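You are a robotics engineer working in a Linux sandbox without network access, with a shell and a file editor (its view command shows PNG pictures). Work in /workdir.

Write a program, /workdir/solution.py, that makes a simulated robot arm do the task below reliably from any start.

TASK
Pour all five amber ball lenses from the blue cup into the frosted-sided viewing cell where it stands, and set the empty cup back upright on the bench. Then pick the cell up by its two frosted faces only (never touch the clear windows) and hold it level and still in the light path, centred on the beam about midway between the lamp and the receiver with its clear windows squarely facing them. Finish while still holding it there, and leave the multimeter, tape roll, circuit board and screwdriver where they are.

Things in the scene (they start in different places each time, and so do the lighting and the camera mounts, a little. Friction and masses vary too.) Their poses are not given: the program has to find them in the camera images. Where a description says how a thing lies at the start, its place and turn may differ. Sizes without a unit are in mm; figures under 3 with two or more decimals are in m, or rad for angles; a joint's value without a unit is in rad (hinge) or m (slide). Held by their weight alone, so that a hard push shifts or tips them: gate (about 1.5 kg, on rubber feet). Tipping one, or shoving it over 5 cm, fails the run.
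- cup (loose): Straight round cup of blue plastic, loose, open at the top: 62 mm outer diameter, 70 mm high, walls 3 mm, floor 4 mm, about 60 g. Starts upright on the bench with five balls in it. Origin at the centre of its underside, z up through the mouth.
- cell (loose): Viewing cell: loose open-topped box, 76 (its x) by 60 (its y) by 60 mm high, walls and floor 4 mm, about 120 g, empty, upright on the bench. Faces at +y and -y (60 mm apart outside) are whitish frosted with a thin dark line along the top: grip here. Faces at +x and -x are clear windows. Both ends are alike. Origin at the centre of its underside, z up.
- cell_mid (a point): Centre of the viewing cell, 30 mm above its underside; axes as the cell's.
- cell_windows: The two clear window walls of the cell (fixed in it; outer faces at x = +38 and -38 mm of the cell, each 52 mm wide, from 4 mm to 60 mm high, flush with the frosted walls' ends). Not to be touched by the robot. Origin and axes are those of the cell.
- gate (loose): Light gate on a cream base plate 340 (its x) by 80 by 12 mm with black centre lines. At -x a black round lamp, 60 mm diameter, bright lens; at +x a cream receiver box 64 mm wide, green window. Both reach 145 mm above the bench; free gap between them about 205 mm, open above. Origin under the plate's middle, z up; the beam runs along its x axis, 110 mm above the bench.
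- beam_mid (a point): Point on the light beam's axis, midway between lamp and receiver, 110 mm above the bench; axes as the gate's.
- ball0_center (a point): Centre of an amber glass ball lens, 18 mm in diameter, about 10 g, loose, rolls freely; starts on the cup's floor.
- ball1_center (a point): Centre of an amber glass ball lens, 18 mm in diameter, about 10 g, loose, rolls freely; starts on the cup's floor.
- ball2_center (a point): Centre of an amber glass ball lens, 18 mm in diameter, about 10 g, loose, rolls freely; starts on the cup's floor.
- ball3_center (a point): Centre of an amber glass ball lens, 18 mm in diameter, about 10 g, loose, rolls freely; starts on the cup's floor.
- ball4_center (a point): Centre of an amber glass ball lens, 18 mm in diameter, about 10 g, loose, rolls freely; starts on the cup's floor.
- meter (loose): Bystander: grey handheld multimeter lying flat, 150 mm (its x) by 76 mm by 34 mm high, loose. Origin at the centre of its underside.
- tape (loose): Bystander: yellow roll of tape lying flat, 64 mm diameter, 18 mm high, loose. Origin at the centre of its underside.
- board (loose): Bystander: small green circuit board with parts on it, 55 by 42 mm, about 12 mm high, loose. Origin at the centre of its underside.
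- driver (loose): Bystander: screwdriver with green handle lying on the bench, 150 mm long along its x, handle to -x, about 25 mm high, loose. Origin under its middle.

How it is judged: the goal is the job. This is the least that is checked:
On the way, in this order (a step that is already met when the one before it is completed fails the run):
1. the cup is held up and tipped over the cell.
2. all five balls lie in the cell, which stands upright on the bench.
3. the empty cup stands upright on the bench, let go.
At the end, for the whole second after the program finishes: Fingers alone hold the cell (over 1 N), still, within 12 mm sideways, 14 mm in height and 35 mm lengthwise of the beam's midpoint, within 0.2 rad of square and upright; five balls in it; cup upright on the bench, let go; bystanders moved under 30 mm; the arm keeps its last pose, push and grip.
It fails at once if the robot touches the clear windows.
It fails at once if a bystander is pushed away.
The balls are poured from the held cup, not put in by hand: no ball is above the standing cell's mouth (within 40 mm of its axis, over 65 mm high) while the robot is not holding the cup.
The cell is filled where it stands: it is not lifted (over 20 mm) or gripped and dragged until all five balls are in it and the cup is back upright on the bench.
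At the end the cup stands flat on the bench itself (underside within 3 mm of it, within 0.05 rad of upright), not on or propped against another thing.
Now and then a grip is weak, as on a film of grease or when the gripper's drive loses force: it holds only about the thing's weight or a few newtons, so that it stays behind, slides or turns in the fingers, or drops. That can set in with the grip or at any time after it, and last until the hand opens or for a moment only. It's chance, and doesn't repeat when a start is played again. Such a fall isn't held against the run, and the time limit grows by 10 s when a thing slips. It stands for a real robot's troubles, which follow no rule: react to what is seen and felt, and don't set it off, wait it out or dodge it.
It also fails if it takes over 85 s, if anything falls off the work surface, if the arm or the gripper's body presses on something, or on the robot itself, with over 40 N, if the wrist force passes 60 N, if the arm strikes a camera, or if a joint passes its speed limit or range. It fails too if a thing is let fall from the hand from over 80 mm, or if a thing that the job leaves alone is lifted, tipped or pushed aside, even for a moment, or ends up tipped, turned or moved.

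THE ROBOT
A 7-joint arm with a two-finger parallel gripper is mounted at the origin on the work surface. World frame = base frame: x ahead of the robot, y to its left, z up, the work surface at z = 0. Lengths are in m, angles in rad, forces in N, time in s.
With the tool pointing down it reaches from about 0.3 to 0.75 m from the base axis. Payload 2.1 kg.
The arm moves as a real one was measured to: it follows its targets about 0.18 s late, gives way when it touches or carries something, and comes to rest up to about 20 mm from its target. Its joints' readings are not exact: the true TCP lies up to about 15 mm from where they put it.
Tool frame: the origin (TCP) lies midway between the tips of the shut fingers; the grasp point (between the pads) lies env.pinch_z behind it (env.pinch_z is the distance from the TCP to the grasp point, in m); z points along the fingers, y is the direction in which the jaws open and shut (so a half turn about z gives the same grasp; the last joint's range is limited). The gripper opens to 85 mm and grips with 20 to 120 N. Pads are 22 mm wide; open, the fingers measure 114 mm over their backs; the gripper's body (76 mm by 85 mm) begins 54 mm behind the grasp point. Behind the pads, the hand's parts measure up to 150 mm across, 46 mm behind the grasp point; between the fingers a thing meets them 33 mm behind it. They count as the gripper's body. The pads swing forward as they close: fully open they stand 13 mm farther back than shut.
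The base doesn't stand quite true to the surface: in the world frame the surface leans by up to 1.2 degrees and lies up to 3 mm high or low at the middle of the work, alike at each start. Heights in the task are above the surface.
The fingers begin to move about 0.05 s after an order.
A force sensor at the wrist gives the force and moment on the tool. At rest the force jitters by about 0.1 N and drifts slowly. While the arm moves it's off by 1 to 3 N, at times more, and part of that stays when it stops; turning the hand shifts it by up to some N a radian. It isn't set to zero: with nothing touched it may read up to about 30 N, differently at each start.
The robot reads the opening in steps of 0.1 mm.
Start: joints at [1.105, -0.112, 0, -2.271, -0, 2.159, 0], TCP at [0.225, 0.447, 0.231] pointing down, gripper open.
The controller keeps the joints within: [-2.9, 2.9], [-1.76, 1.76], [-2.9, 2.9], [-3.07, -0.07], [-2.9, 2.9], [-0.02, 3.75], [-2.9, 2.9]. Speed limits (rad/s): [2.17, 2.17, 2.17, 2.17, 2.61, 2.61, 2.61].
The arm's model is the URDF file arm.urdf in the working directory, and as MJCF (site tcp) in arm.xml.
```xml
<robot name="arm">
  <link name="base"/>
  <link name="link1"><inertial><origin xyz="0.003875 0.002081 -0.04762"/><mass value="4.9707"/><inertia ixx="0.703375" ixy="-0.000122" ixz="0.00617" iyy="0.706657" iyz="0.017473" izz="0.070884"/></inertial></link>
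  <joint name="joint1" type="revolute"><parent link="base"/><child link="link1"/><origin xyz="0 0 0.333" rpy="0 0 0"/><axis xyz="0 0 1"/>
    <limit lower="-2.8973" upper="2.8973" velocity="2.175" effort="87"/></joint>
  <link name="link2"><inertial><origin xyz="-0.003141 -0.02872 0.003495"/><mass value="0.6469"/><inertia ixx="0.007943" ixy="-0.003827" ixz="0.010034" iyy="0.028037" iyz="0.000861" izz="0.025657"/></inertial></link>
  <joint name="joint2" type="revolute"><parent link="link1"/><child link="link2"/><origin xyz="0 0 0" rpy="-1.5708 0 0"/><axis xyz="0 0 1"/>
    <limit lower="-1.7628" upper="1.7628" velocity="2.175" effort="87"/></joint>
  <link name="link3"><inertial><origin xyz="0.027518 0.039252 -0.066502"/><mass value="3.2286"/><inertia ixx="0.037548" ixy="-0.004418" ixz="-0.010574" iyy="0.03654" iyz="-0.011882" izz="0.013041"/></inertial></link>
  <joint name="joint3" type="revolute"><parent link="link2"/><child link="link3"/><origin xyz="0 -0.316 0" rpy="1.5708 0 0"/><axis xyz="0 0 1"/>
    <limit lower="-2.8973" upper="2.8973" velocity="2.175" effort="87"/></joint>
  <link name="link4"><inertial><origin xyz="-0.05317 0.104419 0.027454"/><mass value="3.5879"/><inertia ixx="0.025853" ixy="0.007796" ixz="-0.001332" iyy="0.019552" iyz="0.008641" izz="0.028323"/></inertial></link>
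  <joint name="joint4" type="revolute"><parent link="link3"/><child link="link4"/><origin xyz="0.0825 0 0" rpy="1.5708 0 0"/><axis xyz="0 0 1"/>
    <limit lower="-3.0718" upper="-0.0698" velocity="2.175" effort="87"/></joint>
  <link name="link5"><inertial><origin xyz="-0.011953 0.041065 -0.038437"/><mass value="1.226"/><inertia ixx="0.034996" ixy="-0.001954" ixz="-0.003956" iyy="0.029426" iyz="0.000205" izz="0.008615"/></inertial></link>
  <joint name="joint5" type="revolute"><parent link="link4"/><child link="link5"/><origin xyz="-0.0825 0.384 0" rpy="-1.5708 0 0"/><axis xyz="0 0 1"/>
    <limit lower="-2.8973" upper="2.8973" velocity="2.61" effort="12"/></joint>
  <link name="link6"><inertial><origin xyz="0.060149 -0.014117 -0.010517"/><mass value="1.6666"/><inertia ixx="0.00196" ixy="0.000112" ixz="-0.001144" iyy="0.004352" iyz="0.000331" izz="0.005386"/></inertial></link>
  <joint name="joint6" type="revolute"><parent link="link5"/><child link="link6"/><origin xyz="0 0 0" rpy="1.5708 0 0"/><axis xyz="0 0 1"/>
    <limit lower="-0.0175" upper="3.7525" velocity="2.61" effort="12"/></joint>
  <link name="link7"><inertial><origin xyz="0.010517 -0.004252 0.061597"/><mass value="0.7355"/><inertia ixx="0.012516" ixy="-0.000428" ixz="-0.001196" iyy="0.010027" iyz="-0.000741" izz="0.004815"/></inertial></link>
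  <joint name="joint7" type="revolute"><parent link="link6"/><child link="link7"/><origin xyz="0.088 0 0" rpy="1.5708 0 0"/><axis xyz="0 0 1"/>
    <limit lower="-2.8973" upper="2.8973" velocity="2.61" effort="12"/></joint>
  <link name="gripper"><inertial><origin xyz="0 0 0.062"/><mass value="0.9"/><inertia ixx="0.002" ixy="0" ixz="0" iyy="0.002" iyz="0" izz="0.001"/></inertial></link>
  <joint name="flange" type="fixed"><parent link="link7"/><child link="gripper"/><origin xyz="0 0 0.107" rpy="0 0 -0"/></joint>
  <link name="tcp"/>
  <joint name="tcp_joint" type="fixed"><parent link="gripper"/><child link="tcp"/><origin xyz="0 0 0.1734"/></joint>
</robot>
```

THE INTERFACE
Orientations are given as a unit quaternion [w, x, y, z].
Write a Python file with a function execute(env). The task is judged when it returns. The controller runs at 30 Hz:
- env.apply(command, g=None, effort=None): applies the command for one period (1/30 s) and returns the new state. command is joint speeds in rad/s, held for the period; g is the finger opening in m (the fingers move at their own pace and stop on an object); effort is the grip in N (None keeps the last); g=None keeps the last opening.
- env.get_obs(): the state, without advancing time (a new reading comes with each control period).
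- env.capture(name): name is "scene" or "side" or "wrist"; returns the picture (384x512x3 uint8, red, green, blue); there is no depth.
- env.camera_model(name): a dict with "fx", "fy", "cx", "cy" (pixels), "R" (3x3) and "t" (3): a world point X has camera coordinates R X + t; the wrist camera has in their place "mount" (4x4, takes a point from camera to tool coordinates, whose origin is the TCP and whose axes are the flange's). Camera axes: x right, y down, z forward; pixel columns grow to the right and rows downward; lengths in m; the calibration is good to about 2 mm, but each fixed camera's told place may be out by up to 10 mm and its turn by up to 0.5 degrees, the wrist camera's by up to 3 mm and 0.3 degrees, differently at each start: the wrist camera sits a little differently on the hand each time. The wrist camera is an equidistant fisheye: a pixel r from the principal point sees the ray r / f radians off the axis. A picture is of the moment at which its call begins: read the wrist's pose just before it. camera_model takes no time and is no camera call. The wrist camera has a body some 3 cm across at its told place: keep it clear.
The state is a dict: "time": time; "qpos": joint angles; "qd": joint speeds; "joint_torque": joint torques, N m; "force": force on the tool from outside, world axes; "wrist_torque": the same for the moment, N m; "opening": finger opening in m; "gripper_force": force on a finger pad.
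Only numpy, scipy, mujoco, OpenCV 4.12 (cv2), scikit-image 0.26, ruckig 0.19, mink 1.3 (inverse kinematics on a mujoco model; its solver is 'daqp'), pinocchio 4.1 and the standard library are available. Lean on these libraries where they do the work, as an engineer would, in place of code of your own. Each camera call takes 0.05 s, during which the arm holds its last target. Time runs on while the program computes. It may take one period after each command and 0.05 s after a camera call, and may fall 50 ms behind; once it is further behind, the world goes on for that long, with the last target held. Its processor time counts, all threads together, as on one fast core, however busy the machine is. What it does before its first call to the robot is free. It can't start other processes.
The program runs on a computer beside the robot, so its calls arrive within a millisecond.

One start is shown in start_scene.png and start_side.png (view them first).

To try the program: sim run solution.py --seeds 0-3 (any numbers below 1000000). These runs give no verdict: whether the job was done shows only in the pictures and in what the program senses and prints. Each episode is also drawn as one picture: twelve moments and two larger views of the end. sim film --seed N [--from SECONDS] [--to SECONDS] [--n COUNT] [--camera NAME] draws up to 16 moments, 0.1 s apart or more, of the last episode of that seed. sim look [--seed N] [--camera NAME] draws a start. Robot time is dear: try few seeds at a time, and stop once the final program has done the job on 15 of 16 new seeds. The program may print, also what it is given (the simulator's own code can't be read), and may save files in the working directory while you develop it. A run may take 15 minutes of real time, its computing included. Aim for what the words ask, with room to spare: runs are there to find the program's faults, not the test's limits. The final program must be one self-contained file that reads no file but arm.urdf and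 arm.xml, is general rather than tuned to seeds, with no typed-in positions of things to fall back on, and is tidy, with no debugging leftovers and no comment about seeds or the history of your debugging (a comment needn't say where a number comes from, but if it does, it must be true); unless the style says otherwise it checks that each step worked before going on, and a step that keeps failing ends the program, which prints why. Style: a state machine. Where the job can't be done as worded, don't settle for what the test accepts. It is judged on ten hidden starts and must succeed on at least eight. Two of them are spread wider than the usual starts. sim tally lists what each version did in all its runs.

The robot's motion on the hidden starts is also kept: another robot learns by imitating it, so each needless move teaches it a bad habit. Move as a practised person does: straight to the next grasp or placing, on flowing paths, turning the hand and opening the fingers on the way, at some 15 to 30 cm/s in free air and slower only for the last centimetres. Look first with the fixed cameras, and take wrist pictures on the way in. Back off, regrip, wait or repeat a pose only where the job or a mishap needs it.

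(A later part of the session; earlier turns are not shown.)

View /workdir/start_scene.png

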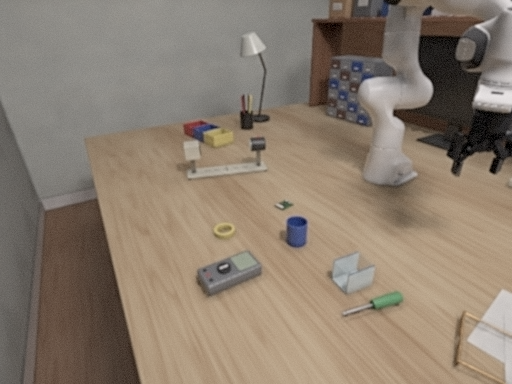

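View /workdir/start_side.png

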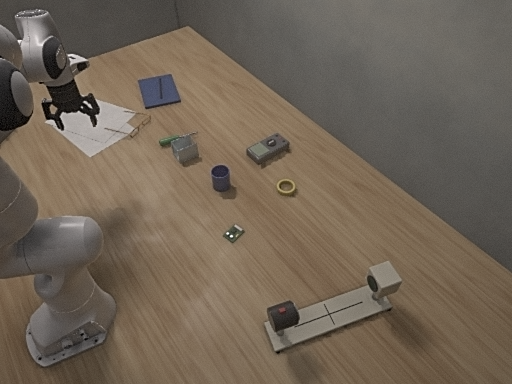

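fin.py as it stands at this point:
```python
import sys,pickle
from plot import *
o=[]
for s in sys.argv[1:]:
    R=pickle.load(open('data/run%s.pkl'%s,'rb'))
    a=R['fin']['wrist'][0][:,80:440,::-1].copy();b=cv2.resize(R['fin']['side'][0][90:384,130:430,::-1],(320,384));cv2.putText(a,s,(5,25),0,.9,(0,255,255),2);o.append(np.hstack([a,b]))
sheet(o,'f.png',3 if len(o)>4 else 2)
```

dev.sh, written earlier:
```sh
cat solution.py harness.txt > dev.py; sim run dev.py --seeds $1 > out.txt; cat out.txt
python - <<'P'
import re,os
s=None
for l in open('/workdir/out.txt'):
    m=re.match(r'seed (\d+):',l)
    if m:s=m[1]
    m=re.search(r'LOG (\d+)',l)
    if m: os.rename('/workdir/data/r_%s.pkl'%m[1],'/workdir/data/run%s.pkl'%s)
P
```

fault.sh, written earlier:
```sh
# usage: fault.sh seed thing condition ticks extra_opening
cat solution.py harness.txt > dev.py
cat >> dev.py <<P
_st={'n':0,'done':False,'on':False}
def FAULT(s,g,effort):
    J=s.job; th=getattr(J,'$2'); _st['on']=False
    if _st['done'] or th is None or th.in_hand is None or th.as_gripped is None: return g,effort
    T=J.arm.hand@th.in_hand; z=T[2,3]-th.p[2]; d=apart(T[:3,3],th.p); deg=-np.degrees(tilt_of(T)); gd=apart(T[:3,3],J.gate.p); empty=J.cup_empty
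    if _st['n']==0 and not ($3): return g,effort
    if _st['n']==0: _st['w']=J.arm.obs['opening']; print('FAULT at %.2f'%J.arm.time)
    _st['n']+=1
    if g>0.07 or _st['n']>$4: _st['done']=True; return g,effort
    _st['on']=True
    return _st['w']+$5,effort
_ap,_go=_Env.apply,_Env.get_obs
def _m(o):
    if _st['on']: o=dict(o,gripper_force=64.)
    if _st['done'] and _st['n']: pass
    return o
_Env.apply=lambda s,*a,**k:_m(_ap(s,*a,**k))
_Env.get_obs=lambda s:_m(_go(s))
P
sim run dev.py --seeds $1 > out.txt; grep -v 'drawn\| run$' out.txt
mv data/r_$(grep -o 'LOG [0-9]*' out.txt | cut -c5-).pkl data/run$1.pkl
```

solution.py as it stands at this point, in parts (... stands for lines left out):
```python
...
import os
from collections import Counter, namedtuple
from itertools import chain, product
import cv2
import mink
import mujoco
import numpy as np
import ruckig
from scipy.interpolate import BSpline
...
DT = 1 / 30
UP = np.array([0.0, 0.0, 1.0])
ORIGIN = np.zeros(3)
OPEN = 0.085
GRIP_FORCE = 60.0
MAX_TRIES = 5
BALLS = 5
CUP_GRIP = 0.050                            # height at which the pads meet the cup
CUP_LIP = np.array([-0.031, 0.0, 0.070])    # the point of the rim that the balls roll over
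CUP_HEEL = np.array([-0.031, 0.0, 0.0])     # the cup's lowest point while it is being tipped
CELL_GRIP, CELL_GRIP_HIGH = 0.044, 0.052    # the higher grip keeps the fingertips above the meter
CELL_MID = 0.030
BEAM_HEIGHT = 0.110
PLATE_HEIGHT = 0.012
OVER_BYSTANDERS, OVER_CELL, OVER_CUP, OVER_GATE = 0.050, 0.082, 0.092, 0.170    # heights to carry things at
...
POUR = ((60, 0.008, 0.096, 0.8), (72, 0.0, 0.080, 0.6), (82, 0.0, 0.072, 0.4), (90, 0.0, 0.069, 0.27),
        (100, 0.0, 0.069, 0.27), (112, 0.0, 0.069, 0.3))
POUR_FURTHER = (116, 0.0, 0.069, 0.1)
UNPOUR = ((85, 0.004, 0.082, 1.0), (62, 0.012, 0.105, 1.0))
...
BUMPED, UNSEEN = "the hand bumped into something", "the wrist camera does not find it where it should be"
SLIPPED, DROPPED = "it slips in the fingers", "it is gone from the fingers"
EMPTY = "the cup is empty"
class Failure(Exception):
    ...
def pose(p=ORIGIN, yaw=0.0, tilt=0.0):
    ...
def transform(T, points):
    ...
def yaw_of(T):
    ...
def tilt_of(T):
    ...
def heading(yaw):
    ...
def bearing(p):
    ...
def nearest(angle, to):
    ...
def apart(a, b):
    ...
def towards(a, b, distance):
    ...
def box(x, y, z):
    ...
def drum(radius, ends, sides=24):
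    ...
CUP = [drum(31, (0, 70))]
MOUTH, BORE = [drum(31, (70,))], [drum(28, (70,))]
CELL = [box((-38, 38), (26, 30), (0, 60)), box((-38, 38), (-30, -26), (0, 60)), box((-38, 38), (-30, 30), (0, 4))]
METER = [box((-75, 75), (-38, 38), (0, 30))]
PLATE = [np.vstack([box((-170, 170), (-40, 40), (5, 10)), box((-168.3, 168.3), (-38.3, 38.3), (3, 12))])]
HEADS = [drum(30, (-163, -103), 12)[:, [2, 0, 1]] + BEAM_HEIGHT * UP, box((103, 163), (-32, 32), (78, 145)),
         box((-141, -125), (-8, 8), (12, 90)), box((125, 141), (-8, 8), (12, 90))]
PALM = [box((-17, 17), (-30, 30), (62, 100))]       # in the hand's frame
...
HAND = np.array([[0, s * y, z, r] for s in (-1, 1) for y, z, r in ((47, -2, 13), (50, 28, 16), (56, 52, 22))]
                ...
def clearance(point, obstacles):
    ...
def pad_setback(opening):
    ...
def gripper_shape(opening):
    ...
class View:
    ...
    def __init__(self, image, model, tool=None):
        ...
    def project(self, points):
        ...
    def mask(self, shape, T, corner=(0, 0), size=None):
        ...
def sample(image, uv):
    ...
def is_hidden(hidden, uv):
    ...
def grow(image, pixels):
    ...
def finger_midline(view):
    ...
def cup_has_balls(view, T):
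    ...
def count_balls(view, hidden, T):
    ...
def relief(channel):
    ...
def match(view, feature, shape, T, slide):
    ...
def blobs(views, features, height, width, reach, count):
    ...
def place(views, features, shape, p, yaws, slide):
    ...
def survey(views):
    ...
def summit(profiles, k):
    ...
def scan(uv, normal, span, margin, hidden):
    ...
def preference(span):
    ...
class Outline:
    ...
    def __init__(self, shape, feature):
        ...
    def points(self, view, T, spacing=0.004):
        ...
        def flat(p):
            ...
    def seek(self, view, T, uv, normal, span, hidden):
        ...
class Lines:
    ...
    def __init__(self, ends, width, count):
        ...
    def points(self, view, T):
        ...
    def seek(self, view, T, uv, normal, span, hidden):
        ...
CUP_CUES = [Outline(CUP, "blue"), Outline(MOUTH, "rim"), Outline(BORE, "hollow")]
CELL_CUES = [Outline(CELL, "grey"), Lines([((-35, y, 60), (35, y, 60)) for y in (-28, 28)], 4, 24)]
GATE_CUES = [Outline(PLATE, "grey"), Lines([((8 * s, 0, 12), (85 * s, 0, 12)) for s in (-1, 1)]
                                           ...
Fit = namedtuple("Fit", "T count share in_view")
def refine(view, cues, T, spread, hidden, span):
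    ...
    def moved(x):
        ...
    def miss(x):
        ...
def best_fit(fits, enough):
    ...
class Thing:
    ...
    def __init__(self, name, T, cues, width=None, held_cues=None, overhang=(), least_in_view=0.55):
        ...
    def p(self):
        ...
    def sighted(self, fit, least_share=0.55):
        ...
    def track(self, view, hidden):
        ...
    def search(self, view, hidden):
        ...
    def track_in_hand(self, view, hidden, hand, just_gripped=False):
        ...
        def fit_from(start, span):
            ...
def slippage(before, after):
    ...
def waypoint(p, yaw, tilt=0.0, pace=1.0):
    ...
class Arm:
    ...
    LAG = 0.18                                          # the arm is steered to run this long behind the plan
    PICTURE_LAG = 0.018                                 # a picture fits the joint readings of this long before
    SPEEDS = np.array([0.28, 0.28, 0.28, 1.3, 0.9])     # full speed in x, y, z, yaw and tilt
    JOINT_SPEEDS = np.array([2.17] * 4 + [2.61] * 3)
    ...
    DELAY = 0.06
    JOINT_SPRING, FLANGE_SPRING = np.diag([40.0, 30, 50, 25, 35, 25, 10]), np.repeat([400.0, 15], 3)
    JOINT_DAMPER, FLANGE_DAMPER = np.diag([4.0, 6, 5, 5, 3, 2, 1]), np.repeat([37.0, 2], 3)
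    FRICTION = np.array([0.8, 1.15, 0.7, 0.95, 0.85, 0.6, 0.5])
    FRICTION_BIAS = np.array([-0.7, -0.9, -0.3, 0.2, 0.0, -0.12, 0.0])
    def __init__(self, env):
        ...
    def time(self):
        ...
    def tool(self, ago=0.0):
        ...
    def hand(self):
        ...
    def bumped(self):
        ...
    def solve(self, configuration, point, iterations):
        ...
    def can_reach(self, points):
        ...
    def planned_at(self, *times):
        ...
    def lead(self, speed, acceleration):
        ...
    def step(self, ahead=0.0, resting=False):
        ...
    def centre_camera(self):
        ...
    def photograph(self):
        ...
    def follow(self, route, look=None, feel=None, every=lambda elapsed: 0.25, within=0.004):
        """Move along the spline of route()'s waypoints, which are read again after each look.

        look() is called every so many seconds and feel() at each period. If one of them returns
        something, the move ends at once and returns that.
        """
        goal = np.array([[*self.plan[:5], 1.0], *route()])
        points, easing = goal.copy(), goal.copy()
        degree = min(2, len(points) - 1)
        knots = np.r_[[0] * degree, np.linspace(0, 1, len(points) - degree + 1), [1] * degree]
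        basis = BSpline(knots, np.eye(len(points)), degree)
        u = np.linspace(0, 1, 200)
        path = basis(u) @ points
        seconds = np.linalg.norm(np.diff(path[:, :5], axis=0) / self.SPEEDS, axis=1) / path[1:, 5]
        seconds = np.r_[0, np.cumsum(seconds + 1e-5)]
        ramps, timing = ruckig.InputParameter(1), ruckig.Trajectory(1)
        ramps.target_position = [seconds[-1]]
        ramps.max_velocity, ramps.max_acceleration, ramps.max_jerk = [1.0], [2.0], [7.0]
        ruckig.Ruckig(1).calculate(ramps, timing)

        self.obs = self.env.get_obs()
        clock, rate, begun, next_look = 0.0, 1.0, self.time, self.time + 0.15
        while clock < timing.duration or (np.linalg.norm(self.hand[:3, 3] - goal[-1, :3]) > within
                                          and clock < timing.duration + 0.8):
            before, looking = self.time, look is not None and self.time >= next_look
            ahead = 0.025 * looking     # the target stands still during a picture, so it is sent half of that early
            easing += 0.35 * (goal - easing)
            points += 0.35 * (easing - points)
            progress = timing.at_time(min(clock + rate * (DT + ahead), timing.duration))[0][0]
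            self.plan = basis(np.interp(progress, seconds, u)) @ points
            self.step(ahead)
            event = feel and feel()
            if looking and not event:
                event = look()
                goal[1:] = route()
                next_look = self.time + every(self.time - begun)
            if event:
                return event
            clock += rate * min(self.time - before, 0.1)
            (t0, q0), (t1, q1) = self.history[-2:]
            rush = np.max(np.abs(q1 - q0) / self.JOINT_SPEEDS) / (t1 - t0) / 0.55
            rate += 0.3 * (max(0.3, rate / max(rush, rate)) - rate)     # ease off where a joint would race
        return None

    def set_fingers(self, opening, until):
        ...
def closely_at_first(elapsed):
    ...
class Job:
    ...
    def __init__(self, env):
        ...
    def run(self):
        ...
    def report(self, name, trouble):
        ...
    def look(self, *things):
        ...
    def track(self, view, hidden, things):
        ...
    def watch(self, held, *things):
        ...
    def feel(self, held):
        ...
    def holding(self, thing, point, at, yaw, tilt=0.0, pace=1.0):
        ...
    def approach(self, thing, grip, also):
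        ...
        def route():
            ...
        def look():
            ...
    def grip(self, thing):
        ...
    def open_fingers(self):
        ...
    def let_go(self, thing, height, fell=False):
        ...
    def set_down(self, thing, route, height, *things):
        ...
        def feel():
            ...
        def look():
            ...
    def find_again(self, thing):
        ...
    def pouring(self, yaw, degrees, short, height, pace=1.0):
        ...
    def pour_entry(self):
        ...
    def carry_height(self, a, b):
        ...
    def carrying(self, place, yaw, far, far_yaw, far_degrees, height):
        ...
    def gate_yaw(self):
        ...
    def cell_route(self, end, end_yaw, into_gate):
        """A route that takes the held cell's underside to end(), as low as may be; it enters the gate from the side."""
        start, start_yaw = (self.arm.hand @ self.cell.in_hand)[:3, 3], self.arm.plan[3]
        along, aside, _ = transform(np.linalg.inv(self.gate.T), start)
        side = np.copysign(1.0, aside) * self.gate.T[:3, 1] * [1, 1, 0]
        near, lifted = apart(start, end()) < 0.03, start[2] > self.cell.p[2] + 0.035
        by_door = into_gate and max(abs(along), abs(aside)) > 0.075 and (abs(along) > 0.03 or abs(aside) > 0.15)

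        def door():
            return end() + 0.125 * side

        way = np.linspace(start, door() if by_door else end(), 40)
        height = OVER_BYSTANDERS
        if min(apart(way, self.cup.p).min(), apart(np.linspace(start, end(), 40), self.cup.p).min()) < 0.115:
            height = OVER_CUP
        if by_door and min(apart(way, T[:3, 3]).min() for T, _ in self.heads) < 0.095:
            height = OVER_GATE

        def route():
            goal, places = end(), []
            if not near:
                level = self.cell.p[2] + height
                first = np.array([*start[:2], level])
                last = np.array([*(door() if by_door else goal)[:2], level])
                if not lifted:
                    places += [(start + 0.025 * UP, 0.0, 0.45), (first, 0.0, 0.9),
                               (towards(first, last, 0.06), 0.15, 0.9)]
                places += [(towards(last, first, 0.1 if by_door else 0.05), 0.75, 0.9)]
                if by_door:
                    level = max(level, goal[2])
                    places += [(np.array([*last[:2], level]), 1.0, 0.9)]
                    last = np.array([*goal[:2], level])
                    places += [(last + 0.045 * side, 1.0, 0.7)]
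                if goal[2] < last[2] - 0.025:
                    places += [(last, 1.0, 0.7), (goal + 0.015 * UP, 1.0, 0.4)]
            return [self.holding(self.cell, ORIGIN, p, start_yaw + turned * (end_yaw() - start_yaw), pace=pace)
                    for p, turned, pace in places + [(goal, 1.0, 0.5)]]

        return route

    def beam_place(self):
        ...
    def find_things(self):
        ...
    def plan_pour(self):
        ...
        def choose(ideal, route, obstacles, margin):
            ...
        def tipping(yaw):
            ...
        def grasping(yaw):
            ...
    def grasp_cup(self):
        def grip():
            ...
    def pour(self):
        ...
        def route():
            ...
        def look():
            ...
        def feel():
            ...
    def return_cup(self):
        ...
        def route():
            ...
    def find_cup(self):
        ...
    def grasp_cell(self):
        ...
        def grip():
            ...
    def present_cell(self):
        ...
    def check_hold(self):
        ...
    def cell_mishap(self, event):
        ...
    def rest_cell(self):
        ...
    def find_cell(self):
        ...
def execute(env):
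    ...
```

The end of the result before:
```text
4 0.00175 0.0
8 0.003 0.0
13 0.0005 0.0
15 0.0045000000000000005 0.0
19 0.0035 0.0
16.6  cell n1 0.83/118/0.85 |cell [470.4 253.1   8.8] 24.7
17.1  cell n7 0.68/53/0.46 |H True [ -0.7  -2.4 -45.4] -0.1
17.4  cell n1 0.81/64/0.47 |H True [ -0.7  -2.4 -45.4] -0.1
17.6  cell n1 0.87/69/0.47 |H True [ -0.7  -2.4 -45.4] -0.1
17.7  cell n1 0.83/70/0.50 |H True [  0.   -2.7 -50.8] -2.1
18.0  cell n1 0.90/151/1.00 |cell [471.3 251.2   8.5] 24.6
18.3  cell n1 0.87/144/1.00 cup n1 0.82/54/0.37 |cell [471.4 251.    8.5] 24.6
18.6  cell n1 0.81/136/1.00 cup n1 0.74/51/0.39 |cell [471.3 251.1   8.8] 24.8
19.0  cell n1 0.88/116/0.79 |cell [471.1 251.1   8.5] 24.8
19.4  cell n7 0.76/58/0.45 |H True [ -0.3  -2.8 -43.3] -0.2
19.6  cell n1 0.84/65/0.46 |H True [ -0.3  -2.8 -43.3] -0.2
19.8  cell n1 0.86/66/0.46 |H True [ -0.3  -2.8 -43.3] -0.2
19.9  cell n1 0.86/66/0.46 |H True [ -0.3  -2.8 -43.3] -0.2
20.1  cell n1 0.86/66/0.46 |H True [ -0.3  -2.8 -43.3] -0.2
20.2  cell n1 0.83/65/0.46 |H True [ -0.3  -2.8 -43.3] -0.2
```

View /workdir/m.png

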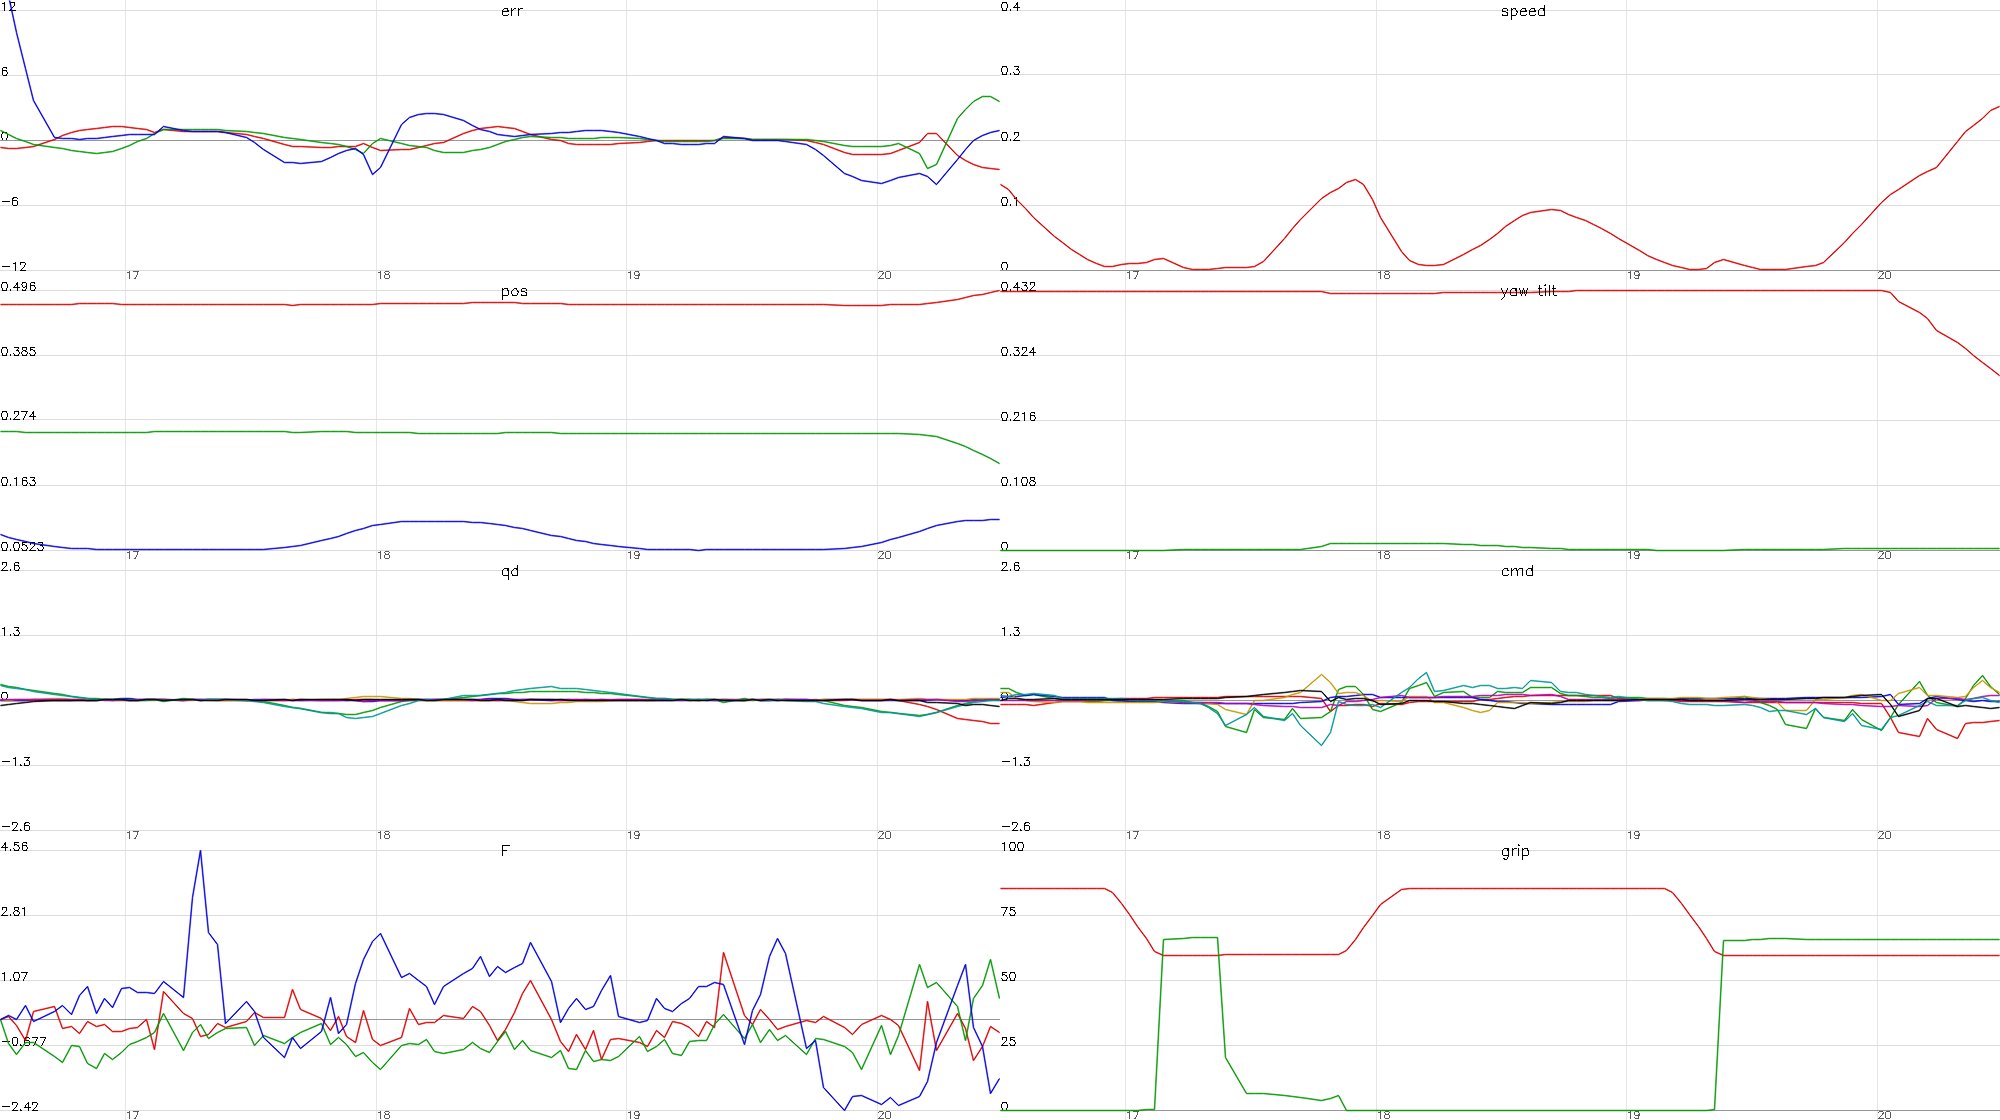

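```bash
cd /workdir && bash dev.sh 19 | grep -v drawn; python show.py 19 0 4.6; cat fake.py
```

```text
seed 19: ran (21.04 s, 0.23 s of it while the program computed)
  peaks (forces smoothed over 0.04 s; joint_speed as a share of its limit): {'wrist_N': 5.78, 'joint_speed': 0.68}
  printed:
      0.0 s  find_things
      0.0 s  plan_pour
      0.0 s  grasp_cup
      3.8 s  pour
      8.5 s  return_cup
     12.5 s  grasp_cell
     16.6 s  present_cell
     19.3 s  check_hold
    Done: the cell is held -1 mm along, +1 mm beside and +2 mm above the beam's midpoint, -0.00 rad from square.
    LOG 220157360
1 run
0.3 
0.5 
0.9 
1.2 
1.6 
1.9  cup n1 0.78/138/1.00 |cup [581.4 289.    0.4] -63.5
2.3  cup n3 0.68/105/0.87 |cup [580.1 289.4  -1.9] -63.7
2.6  cup n1 0.71/125/1.00 |cup [577.7 289.7  -3.5] -63.3
3.0  cup n2 0.71/114/0.90 |cup [575.7 293.6   7.3] -63.4
3.3  cup n1 0.80/99/0.69 |cup [574.3 293.3   6.2] -63.0
3.8  mouth n7 0.73/68/1.00 |H True [ 41.    0.4 -29.8] -54.4
4.0  mouth n1 0.73/68/1.00 |H True [ 41.    0.4 -29.8] -54.4
4.2  mouth n1 0.74/69/1.00 |H True [ 41.    0.4 -29.8] -54.4
4.3  mouth n1 0.73/68/1.00 |H True [ 41.    0.4 -29.8] -54.4
4.5  mouth n1 0.73/68/1.00 |H True [ 41.    0.4 -29.8] -54.4
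import numpy as np,mujoco,sys,io,contextlib,pickle
import solution as S
from multiprocessing import Pool
np.set_printoptions(precision=2,suppress=True,linewidth=170)
class Env:
    pinch_z=.0187
    def __init__(s,r):
        s.m=m=mujoco.MjModel.from_xml_path('arm.xml');m.opt.gravity[:]=0;m.opt.timestep=1/300;m.opt.integrator=3
        m.dof_frictionloss[:]=np.array([.83,1.18,.75,1,.88,.63,.52])*r.uniform(.9,1.1,7);m.dof_damping[:]=[4,6,5,5,3,2,1];m.dof_solimp[:,:2]=.999;m.dof_solref[:,0]=.007
        s.d=mujoco.MjData(m);s.d.qpos[:]=[1.105,-.112,0,-2.271,0,2.159,0];s.tg=s.d.qpos.copy();s.buf=[s.tg.copy()]*18;s.t=0;s.J=np.zeros((6,7));s.op=.085;s.g=.085;s.log=[];s.r=r
    def run(s,n,c):
        m,d,J=s.m,s.d,s.J
        for _ in range(n):
            s.tg=s.tg+c/300;s.buf.append(s.tg);e=s.buf.pop(0)-d.qpos;mujoco.mj_step1(m,d);mujoco.mj_jacBody(m,d,J[:3],J[3:],8)
            d.qfrc_applied[:]=S.Arm.JOINT_SPRING@e+J.T@(S.Arm.FLANGE_SPRING*(J@e)-S.Arm.FLANGE_DAMPER*(J@d.qvel))+d.qfrc_bias-np.array([-.72,-.9,-.3,.22,0,-.13,0])-J[2]*1.3*(s.g==0)
            mujoco.mj_step2(m,d)
        s.t+=n/300;s.op=np.clip(s.op+(1 if s.g>s.op else -1)*.13*n/300,.061,.085)
    def get_obs(s): return dict(time=s.t,qpos=s.d.qpos+s.r.normal(0,5e-5,7),qd=s.d.qvel.copy(),opening=s.op,gripper_force=60.*(s.op<=.061),force=np.zeros(3))
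    def apply(s,c,g=None,effort=None):
        s.g=g;s.run(10,c);o=s.get_obs();a=s.job.arm;s.log.append(dict(o,cmd=c,plan=a.plan.copy(),ref=a.history[-1],st=s.state));return o
    def capture(s,n): s.run(15,np.zeros(7))
    def camera_model(s,n): pass
def layout(k):
    r=np.random.default_rng(k);w=.03*(k%4==3)
    while True:
        a,b=[np.array([r.uniform(.41-w,.69+w),r.uniform(-.09-w,.42+w),0]) for _ in range(2)];g=S.pose((r.uniform(.44-w,.66+w),r.uniform(-.42-w,-.16),0),r.uniform(-.3-5*w,.3+5*w))
        gd=lambda p:np.linalg.norm(np.maximum(abs(S.transform(np.linalg.inv(g),p))[:2]-[.17,.04],0))
        if np.linalg.norm(a-b)>.165 and max(np.hypot(*a[:2]),np.hypot(*b[:2]))<.73+w and min(gd(a),gd(b))>.11: return dict(cup=S.pose(a),cell=S.pose(b,r.uniform(-1-10*w,1+10*w)),gate=g),r
def trial(a):
    k,par=a
    for n,v in par.items(): setattr(S,n,v)
    lay,r=layout(k);E=Env(r);S.View=lambda *a:None;S.survey=lambda v:{k:v.copy() for k,v in lay.items()}
    def look(s,*t): E.capture('w');s.arm.obs=E.get_obs()
    S.Job.look=look;E.state='';J=E.job=S.Job(E);st=J.find_things
    try:
        with contextlib.redirect_stdout(io.StringIO()):
            while st: E.state=st.__name__;st=st()
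    except S.Failure as f: return k,None,lay
    L=E.log;t=np.array([l['time'] for l in L]);d=E.d;p=[]
    for l in L: d.qpos[:]=l['qpos'];mujoco.mj_kinematics(E.m,d);p.append(d.site_xpos[0]-.0247*d.site_xmat[0].reshape(3,3)[:,2])
    pl=np.array([l['plan'] for l in L]);rt=[l['ref'][0] for l in L]
    e=1000*np.linalg.norm(np.array(p)-np.array([np.interp(t-S.Arm.LAG,rt,pl[:,k]) for k in range(3)]).T,axis=1)
    q=np.array([l['qpos'] for l in L]);qd=np.array([l['qd'] for l in L]);sp=(abs(qd)/S.Arm.JOINT_SPEEDS).max(1)
    if par.get('save'): pickle.dump(dict(log=L,pics=[]),open('data/runf.pkl','wb'))
    return k,dict(T=t[-1],rms=np.sqrt((e**2).mean()),emax=e.max(),epour=e[pl[:,4]<-.5].max(),sp=sp.max(),q4=q[:,3].max(),q7=abs(q[:,6]).max(),path=abs(np.diff(q,axis=0)).sum(),dev=abs(np.degrees(S.nearest(J.pour_yaw-J.across,0))),py=np.degrees(J.pour_yaw-S.bearing(lay['cell'][:3,3])),gy=np.degrees(J.grasp_yaw-S.bearing(lay['cup'][:3,3])),lean=J.lean,at=L[e.argmax()]['st'],spat=L[sp.argmax()]['st']),lay
def batch(n,verbose=False,**par):
    with Pool(4) as p: R=p.map(trial,[(k,par) for k in range(n)])
    G=[r for _,r,_ in R if r]
    print(par,'fail',n-len(G),' '.join('%s %.2f/%.2f'%(k,np.mean([g[k] for g in G]),np.max([g[k] for g in G])) for k in ('T','rms','emax','epour','sp','q4','q7','path','dev','lean')))
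    for k,r,lay in R:
        if verbose and (not r or r['emax']>verbose or r['sp']>.8 or r['dev']>45): print(k,lay['cup'][:2,3],lay['cell'][:2,3],round(np.degrees(S.yaw_of(lay['cell']))),lay['gate'][:2,3],r and {a:(round(float(b),2) if not isinstance(b,str) else b) for a,b in r.items()})
```

```bash
cd /workdir && cat > fake2.py <<'P'
from fake import *
import fake
class V:
    def __init__(s,*a): s.eye=np.random.rand(3)
    def mask(s,*a): return np.zeros((3,3),np.uint8)
def tr(s,v,h): s.seen_from=v.eye; return True
S.View=V;S.Thing.track=tr;S.Thing.track_in_hand=lambda *a,**k:True;S.count_balls=lambda *a:5;S.cup_has_balls=lambda *a:False;S.Arm.centre_camera=lambda s:None
def sd(P,T,c,h):
    q=abs(S.transform(np.linalg.inv(T),P)-c)-h;return np.linalg.norm(np.maximum(q,0),axis=-1)+np.minimum(q.max(-1),0)
g=np.linspace(-1,1,9);CE=np.array([[.038*a,.03*b,.03+.03*c] for a in g for b in g for c in (-1,0,1)]);CU=S.drum(31,(0,20,40,55,70))
def trial(k):
    lay,r=layout(k);E=Env(r);S.survey=lambda v:{k:v.copy() for k,v in lay.items()}
    E.state='';J=E.job=S.Job(E);st=J.find_things;cl={};seq=[]
    ap=E.apply
    def mn(n,v): cl[n]=min(cl.get(n,9),float(np.min(v)))
    def apply(c,g=None,effort=None):
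        o=ap(c,g,effort);H=J.arm.hand;B=S.transform(H,S.HAND[:,:3]);R=S.HAND[:,3]
        heads=lambda P:np.minimum(*[sd(P,lay['gate'],[x,0,.0725],[.031,.032,.0725]) for x in(-.133,.133)])
        cup=lambda P:np.maximum(S.apart(P,lay['cup'][:3,3])-.031,P[:,2]-.07)
        cell=lambda P:sd(P,lay['cell'],[0,0,.03],[.038,.03,.03])
        mn('hand-heads',heads(B)-R)
        if E.state=='present_cell':
            P=S.transform(H@J.cell.in_hand,CE);mn('cell-heads',heads(P));mn('cell-cup',cup(P));mn('hand-cup',cup(B)-R);mn('cell-plate',sd(P,lay['gate'],[0,0,.006],[.17,.04,.006]))
        elif E.state in('pour','return_cup','grasp_cup'):
            mn('hand-cell',cell(B)-R)
            if J.cup.in_hand is not None:
                P=S.transform(H@J.cup.in_hand,CU);mn('cup-cell',cell(P));mn('cup-heads',heads(P))
        return o
    E.apply=apply
    try:
        with contextlib.redirect_stdout(io.StringIO()):
            while st: E.state=st.__name__;seq.append(E.state);st=st()
    except S.Failure as f: return k,str(f),lay
    L=E.log;q=np.array([l['qpos'] for l in L]);qd=np.array([l['qd'] for l in L])
    return k,dict({a:round(1000*b) for a,b in cl.items()},T=round(L[-1]['time']),n=len(seq),sp=round(float((abs(qd)/S.Arm.JOINT_SPEEDS).max()),2),q4=round(float(q[:,3].max()),2)),lay
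if __name__=='__main__':
    with Pool(4) as p: R=p.map(trial,range(160))
    G=[r for _,r,_ in R if isinstance(r,dict)]
    print(len(G),{k:(min(g[k] for g in G),max(g[k] for g in G)) for k in G[0]})
    for k,r,lay in R:
        if isinstance(r,str) or r['n']>8 or min(v for a,v in r.items() if '-' in a and a!='cup-cell')<8 or r['cup-cell']<3: print(k,lay['cup'][:2,3],lay['cell'][:2,3],round(np.degrees(S.yaw_of(lay['cell']))),lay['gate'][:2,3],round(np.degrees(S.yaw_of(lay['gate']))),r)
P
time python fake2.py
```

```text
160 {'hand-heads': (38, 77), 'hand-cell': (17, 35), 'cup-cell': (7, 9), 'cup-heads': (114, 613), 'cell-heads': (62, 64), 'cell-cup': (20, 438), 'hand-cup': (44, 379), 'cell-plate': (66, 69), 'T': (17, 24), 'n': (8, 8), 'sp': (0.44, 0.76), 'q4': (-2.15, -0.48)}

real	0m20.491s
user	1m17.507s
sys	0m0.315s
```

```bash
cd /workdir && bash fault.sh 20 cup 'True' 40 0.003; bash fault.sh 21 cell 'gd<0.06' 3 0.001; python fin.py 16 17 18 19 20 21
```

View /workdir/f.png

```text
seed 20: ran (22.45 s, 0.25 s of it while the program computed)
  peaks (forces smoothed over 0.04 s; joint_speed as a share of its limit): {'wrist_N': 5.86, 'joint_speed': 0.57}
  printed:
      0.0 s  find_things
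      0.0 s  plan_pour
      0.0 s  grasp_cup
      3.9 s  pour
    FAULT at 3.87
      4.4 s    cup: it slips in the fingers
      4.4 s  return_cup
      4.6 s  grasp_cup
      5.9 s  pour
     10.4 s  return_cup
     14.4 s  grasp_cell
     18.1 s  present_cell
     20.7 s  check_hold
    Done: the cell is held -1 mm along, +2 mm beside and +0 mm above the beam's midpoint, -0.00 rad from square.
    LOG 220263542
seed 21: ran (22.48 s, 0.15 s of it while the program computed)
  peaks (forces smoothed over 0.04 s; joint_speed as a share of its limit): {'wrist_N': 8.5, 'joint_speed': 0.57}
  printed:
      0.0 s  find_things
      0.0 s  plan_pour
      0.0 s  grasp_cup
      3.5 s  pour
      8.4 s  return_cup
     13.4 s  grasp_cell
     17.9 s  present_cell
    FAULT at 20.15
     20.7 s  check_hold
    Done: the cell is held -1 mm along, +2 mm beside and -0 mm above the beam's midpoint, -0.00 rad from square.
    LOG 220320028
```

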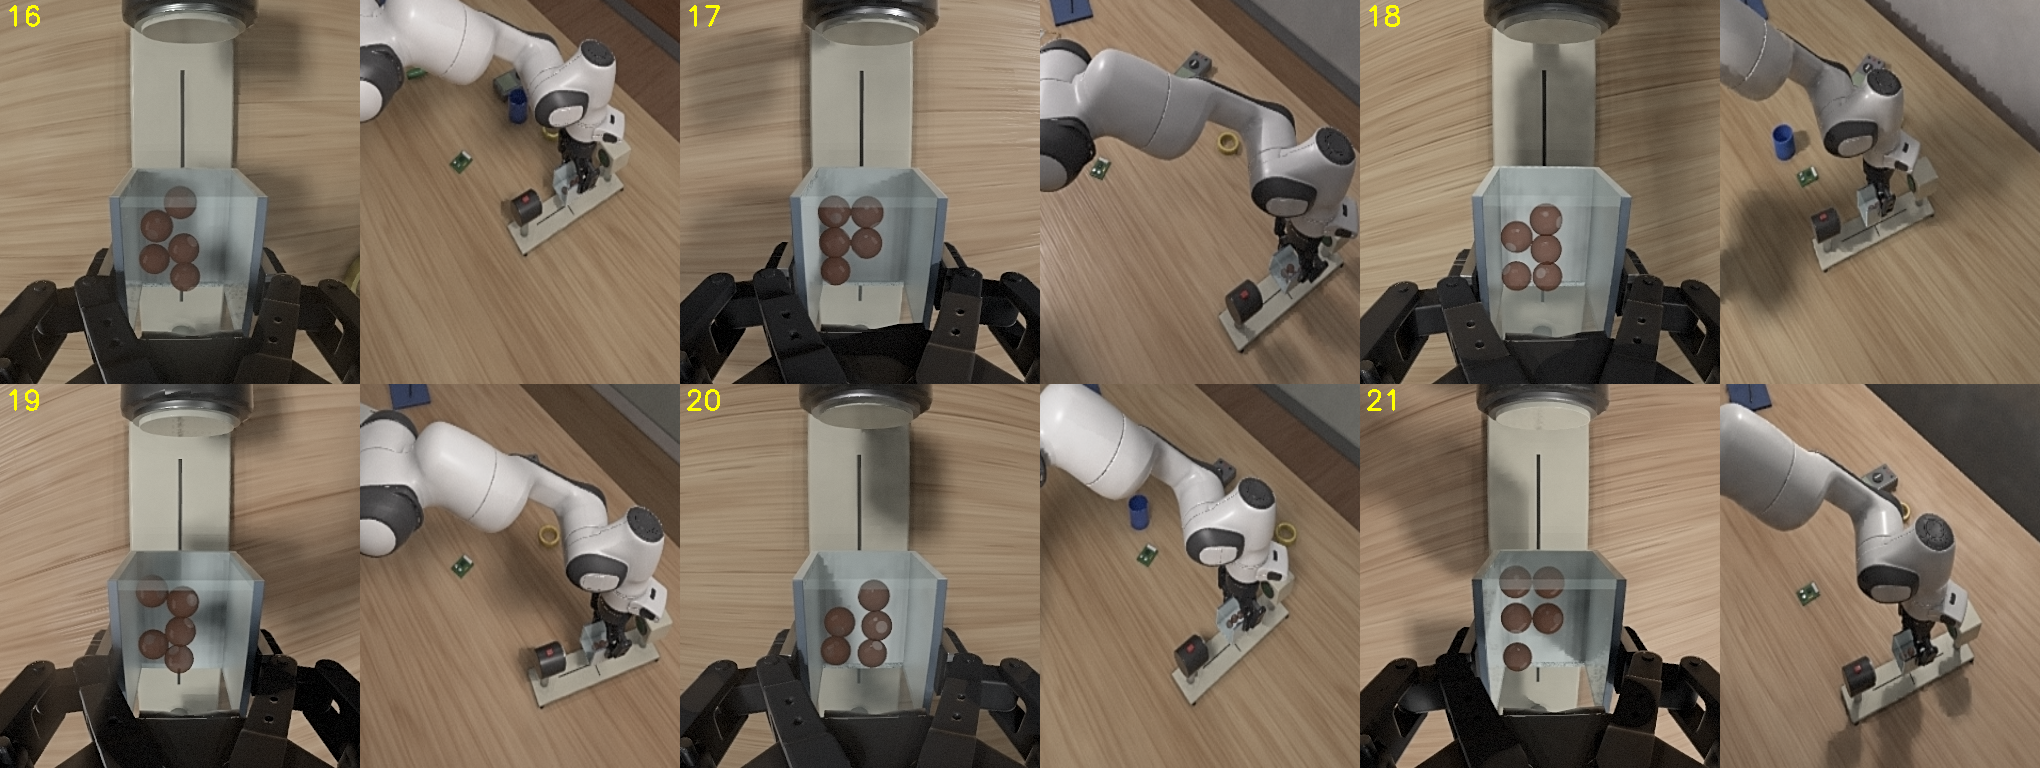

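```bash
cd /workdir && python -m pyflakes solution.py; awk 'length>120{print FNR": "$0}' solution.py; md5sum solution.py; sim run solution.py --seeds 100-103
```

```text
9925830836ed6ab9267cef10bdac6a1a  solution.py
seed 100: ran (20.47 s, 0.26 s of it while the program computed)
  peaks (forces smoothed over 0.04 s; joint_speed as a share of its limit): {'wrist_N': 5.74, 'joint_speed': 0.61}
  printed:
      0.0 s  find_things
      0.0 s  plan_pour
      0.0 s  grasp_cup
      3.8 s  pour
      8.1 s  return_cup
     12.5 s  grasp_cell
     16.0 s  present_cell
     18.9 s  check_hold
    Done: the cell is held -1 mm along, +0 mm beside and +2 mm above the beam's midpoint, -0.00 rad from square.
seed 101: ran (28.62 s, 0.17 s of it while the program computed)
  peaks (forces smoothed over 0.04 s; joint_speed as a share of its limit): {'wrist_N': 7.4, 'joint_speed': 0.51}
  printed:
      0.0 s  find_things
      0.0 s  plan_pour
      0.0 s  grasp_cup
      4.1 s  pour
      9.0 s  return_cup
     13.2 s  grasp_cell
     17.3 s  present_cell
     19.3 s    cell: it slips in the fingers
     19.3 s  rest_cell
     22.0 s  grasp_cell
     23.0 s  present_cell
     27.0 s  check_hold
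    Done: the cell is held -1 mm along, +1 mm beside and +1 mm above the beam's midpoint, -0.00 rad from square.
seed 102: stopped at 19.40 s: the program stopped with an error, or used up its computing time (19.4 s, 0.18 s of it while the program computed)
  peaks (forces smoothed over 0.04 s; joint_speed as a share of its limit): {'wrist_N': 4.79, 'joint_speed': 0.58}
  printed:
    Traceback (most recent call last):
      File "/workdir/solution.py", line 1168, in execute
        Job(env).run()
        ~~~~~~~~~~~~^^
      File "/workdir/solution.py", line 762, in run
        state = state()
      File "/workdir/solution.py", line 1113, in present_cell
        event = self.arm.follow(self.cell_route(self.beam_place, self.gate_yaw, True),
      File "/workdir/solution.py", line 710, in follow
        goal[1:] = route()
        ~~~~^^^^
    ValueError: could not broadcast input array from shape (9,6) into shape (7,6)
      0.0 s  find_things
      0.0 s  plan_pour
      0.0 s  grasp_cup
      4.2 s  pour
      9.2 s  return_cup
     13.4 s  grasp_cell
     17.1 s  present_cell
seed 103: ran (19.52 s, 0.28 s of it while the program computed)
  peaks (forces smoothed over 0.04 s; joint_speed as a share of its limit): {'wrist_N': 4.36, 'joint_speed': 0.56}
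  printed:
      0.0 s  find_things
      0.0 s  plan_pour
      0.0 s  grasp_cup
      3.6 s  pour
      8.0 s  return_cup
     11.6 s  grasp_cell
     15.2 s  present_cell
     17.9 s  check_hold
    Done: the cell is held -1 mm along, +2 mm beside and +1 mm above the beam's midpoint, -0.00 rad from square.
seed 100 drawn, picture: /workdir/pics/film_76_100.png
seed 101 drawn, picture: /workdir/pics/film_76_101.png
seed 102 drawn, picture: /workdir/pics/film_76_102.png
seed 103 drawn, picture: /workdir/pics/film_76_103.png
4 run
```

```bash
cd /workdir && python - <<'P'
s=open('solution.py').read()
def r(a,b):
    global s
    assert s.count(a)==1,a
    s=s.replace(a,b)
r('''            height = OVER_GATE

''','''            height = OVER_GATE
        from_above = end()[2] < self.cell.p[2] + height - 0.025

''')
r("                if goal[2] < last[2] - 0.025:\n","                if from_above:\n")
r("which are read again after each look.\n","which may shift, but not change in number, at each look.\n")
open('solution.py','w').write(s)
P
awk 'length>120{print FNR": "$0}' solution.py; sim film --seed 101 --from 17.5 --to 23.5 --n 16 --camera wrist
```

```text
picture: /workdir/pics/part_1_101.png
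```

View /workdir/pics/part_1_101.png

```bash
cd /workdir && grep -n "from_above\|not change in number" solution.py; python -m pyflakes solution.py
```

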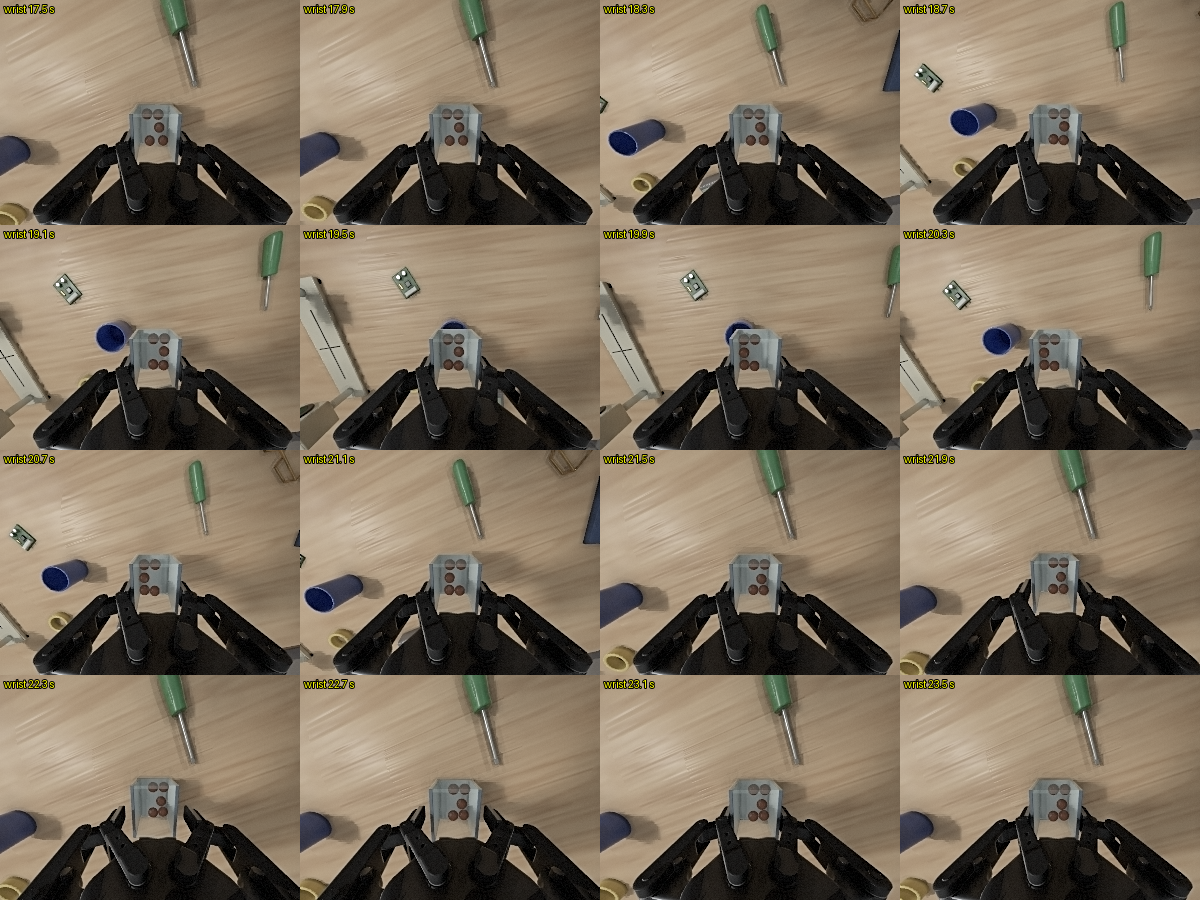

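```text
677:        """Move along the spline of route()'s waypoints, which may shift, but not change in number, at each look.
945:        from_above = end()[2] < self.cell.p[2] + height - 0.025
962:                if from_above:
```

```bash
cd /workdir && bash dev.sh 101-102 | grep -v drawn; python show.py 102 17 22 | cut -c1-170; python show.py 101 17 22 | cut -c1-170
```

```text
seed 101: ran (28.82 s, 0.26 s of it while the program computed)
  peaks (forces smoothed over 0.04 s; joint_speed as a share of its limit): {'wrist_N': 7.11, 'joint_speed': 0.51}
  printed:
      0.0 s  find_things
      0.0 s  plan_pour
      0.0 s  grasp_cup
      4.1 s  pour
      9.1 s  return_cup
     13.3 s  grasp_cell
     17.3 s  present_cell
     19.3 s    cell: it slips in the fingers
     19.3 s  rest_cell
     22.0 s  grasp_cell
     23.0 s  present_cell
     27.0 s  check_hold
    Done: the cell is held -0 mm along, +1 mm beside and +1 mm above the beam's midpoint, -0.00 rad from square.
    LOG 220779604
seed 102: ran (22.72 s, 0.23 s of it while the program computed)
  peaks (forces smoothed over 0.04 s; joint_speed as a share of its limit): {'wrist_N': 4.75, 'joint_speed': 0.6}
  printed:
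      0.0 s  find_things
      0.0 s  plan_pour
      0.0 s  grasp_cup
      4.2 s  pour
      9.4 s  return_cup
     13.7 s  grasp_cell
     17.4 s  present_cell
     20.9 s  check_hold
    Done: the cell is held -0 mm along, +1 mm beside and -1 mm above the beam's midpoint, -0.00 rad from square.
    LOG 220764109
2 run
17.0  cell n1 0.90/120/0.80 |cell [559.7 341.2   6.6] 2.3
17.4  cell n7 0.84/68/0.48 |H True [ -0.9   0.3 -47.6] -0.2
17.6  cell n1 0.86/69/0.48 |H True [ -0.9   0.3 -47.6] -0.2
17.8  cell n1 0.86/69/0.48 |H True [ -0.9   0.3 -47.6] -0.2
17.9  cell n1 0.86/70/0.48 |H True [ -0.9   0.3 -47.6] -0.2
18.1  cell n1 0.90/73/0.48 |H True [ -0.9   0.3 -47.6] -0.2
18.2  cell n1 0.90/72/0.48 |H True [ -0.9   0.3 -47.6] -0.2
18.5  cell n1 0.81/64/0.47 |H True [ -0.9   0.3 -47.6] -0.2
18.8  cell n1 0.77/61/0.47 |H True [ -0.9   0.3 -47.6] -0.2
19.1  cell n1 0.75/60/0.48 |H True [ -0.9   0.3 -47.6] -0.2
19.4  cell n1 0.73/58/0.47 |H True [ -0.9   0.3 -47.6] -0.2
19.7  cell n1 0.84/66/0.47 gate n1 0.88/187/0.79 |H True [ -0.9   0.3 -47.6] -0.2 |gate [ 559.2 -190.7  -13.5] -8.9
19.9  cell n1 0.85/67/0.47 gate n1 0.89/162/0.68 |H True [ -0.9   0.3 -47.6] -0.2 |gate [ 559.7 -185.2  -11.4] -8.6
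20.2  cell n5 0.69/57/0.49 gate n1 0.95/124/0.48 |H True [ -0.9   0.3 -47.6] -0.2 |gate [ 559.5 -181.3   -7.6] -8.8
20.5  cell n1 0.70/56/0.48 gate n1 1.00/77/0.29 |H True [ -0.9   0.3 -47.6] -0.2 |gate [ 559.7 -180.2   -2.5] -8.1
20.8  cell n1 0.79/64/0.48 gate n1 1.00/62/0.23 |H True [ -0.9   0.3 -47.6] -0.2 |gate [ 559.5 -181.5   -2.4] -8.0
21.2  cell n1 0.81/66/0.48 gate n1 1.00/60/0.22 |H True [ -0.9   0.3 -47.6] -0.2 |gate [ 559.4 -182.1   -2.6] -8.0
17.3  cell n7 0.64/50/0.46 |H True [ -0.1  -0.1 -47.7] -0.2
17.5  cell n2 0.73/57/0.46 |H True [ -0.1  -0.1 -47.7] -0.2
17.7  cell n2 0.72/57/0.47 |H True [ -0.1  -0.1 -47.7] -0.2
17.8  cell n1 0.77/61/0.47 |H True [ -0.1  -0.1 -47.7] -0.2
18.0  cell n1 0.78/62/0.47 |H True [ -0.1  -0.1 -47.7] -0.2
18.1  cell n1 0.78/62/0.47 |H True [ -0.1  -0.1 -47.7] -0.2
18.4  cell n1 0.75/59/0.47 |H True [ -0.1  -0.1 -47.7] -0.2
18.7  cell n1 0.76/60/0.47 |H True [ -0.1  -0.1 -47.7] -0.2
19.0  cell n1 0.77/60/0.46 |H True [ -0.1  -0.1 -47.7] -0.2
19.3  cell n5 0.62/53/0.51 |H True [  2.3   1.9 -55.5] -0.7
19.5  cell n5 0.50/41/0.49 |H True [  2.3   1.9 -55.5] -0.7
19.9  cell n5 0.52/43/0.49 |H True [  2.3   1.9 -55.5] -0.7
20.2  cell n5 0.59/50/0.51 |H True [  2.3   1.9 -55.5] -0.7
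20.6  cell n5 0.61/52/0.51 |H True [  2.3   1.9 -55.5] -0.7
20.9  cell n5 0.57/49/0.51 |H True [  2.3   1.9 -55.5] -0.7
21.3  cell n5 0.63/56/0.53 |H True [  2.3   1.9 -55.5] -0.7
21.6  cell n5 0.60/52/0.52 |H True [  2.3   1.9 -55.5] -0.7
22.0  cell n1 0.80/115/0.86 |cell [609.6 377.1  10.7] -21.7
```

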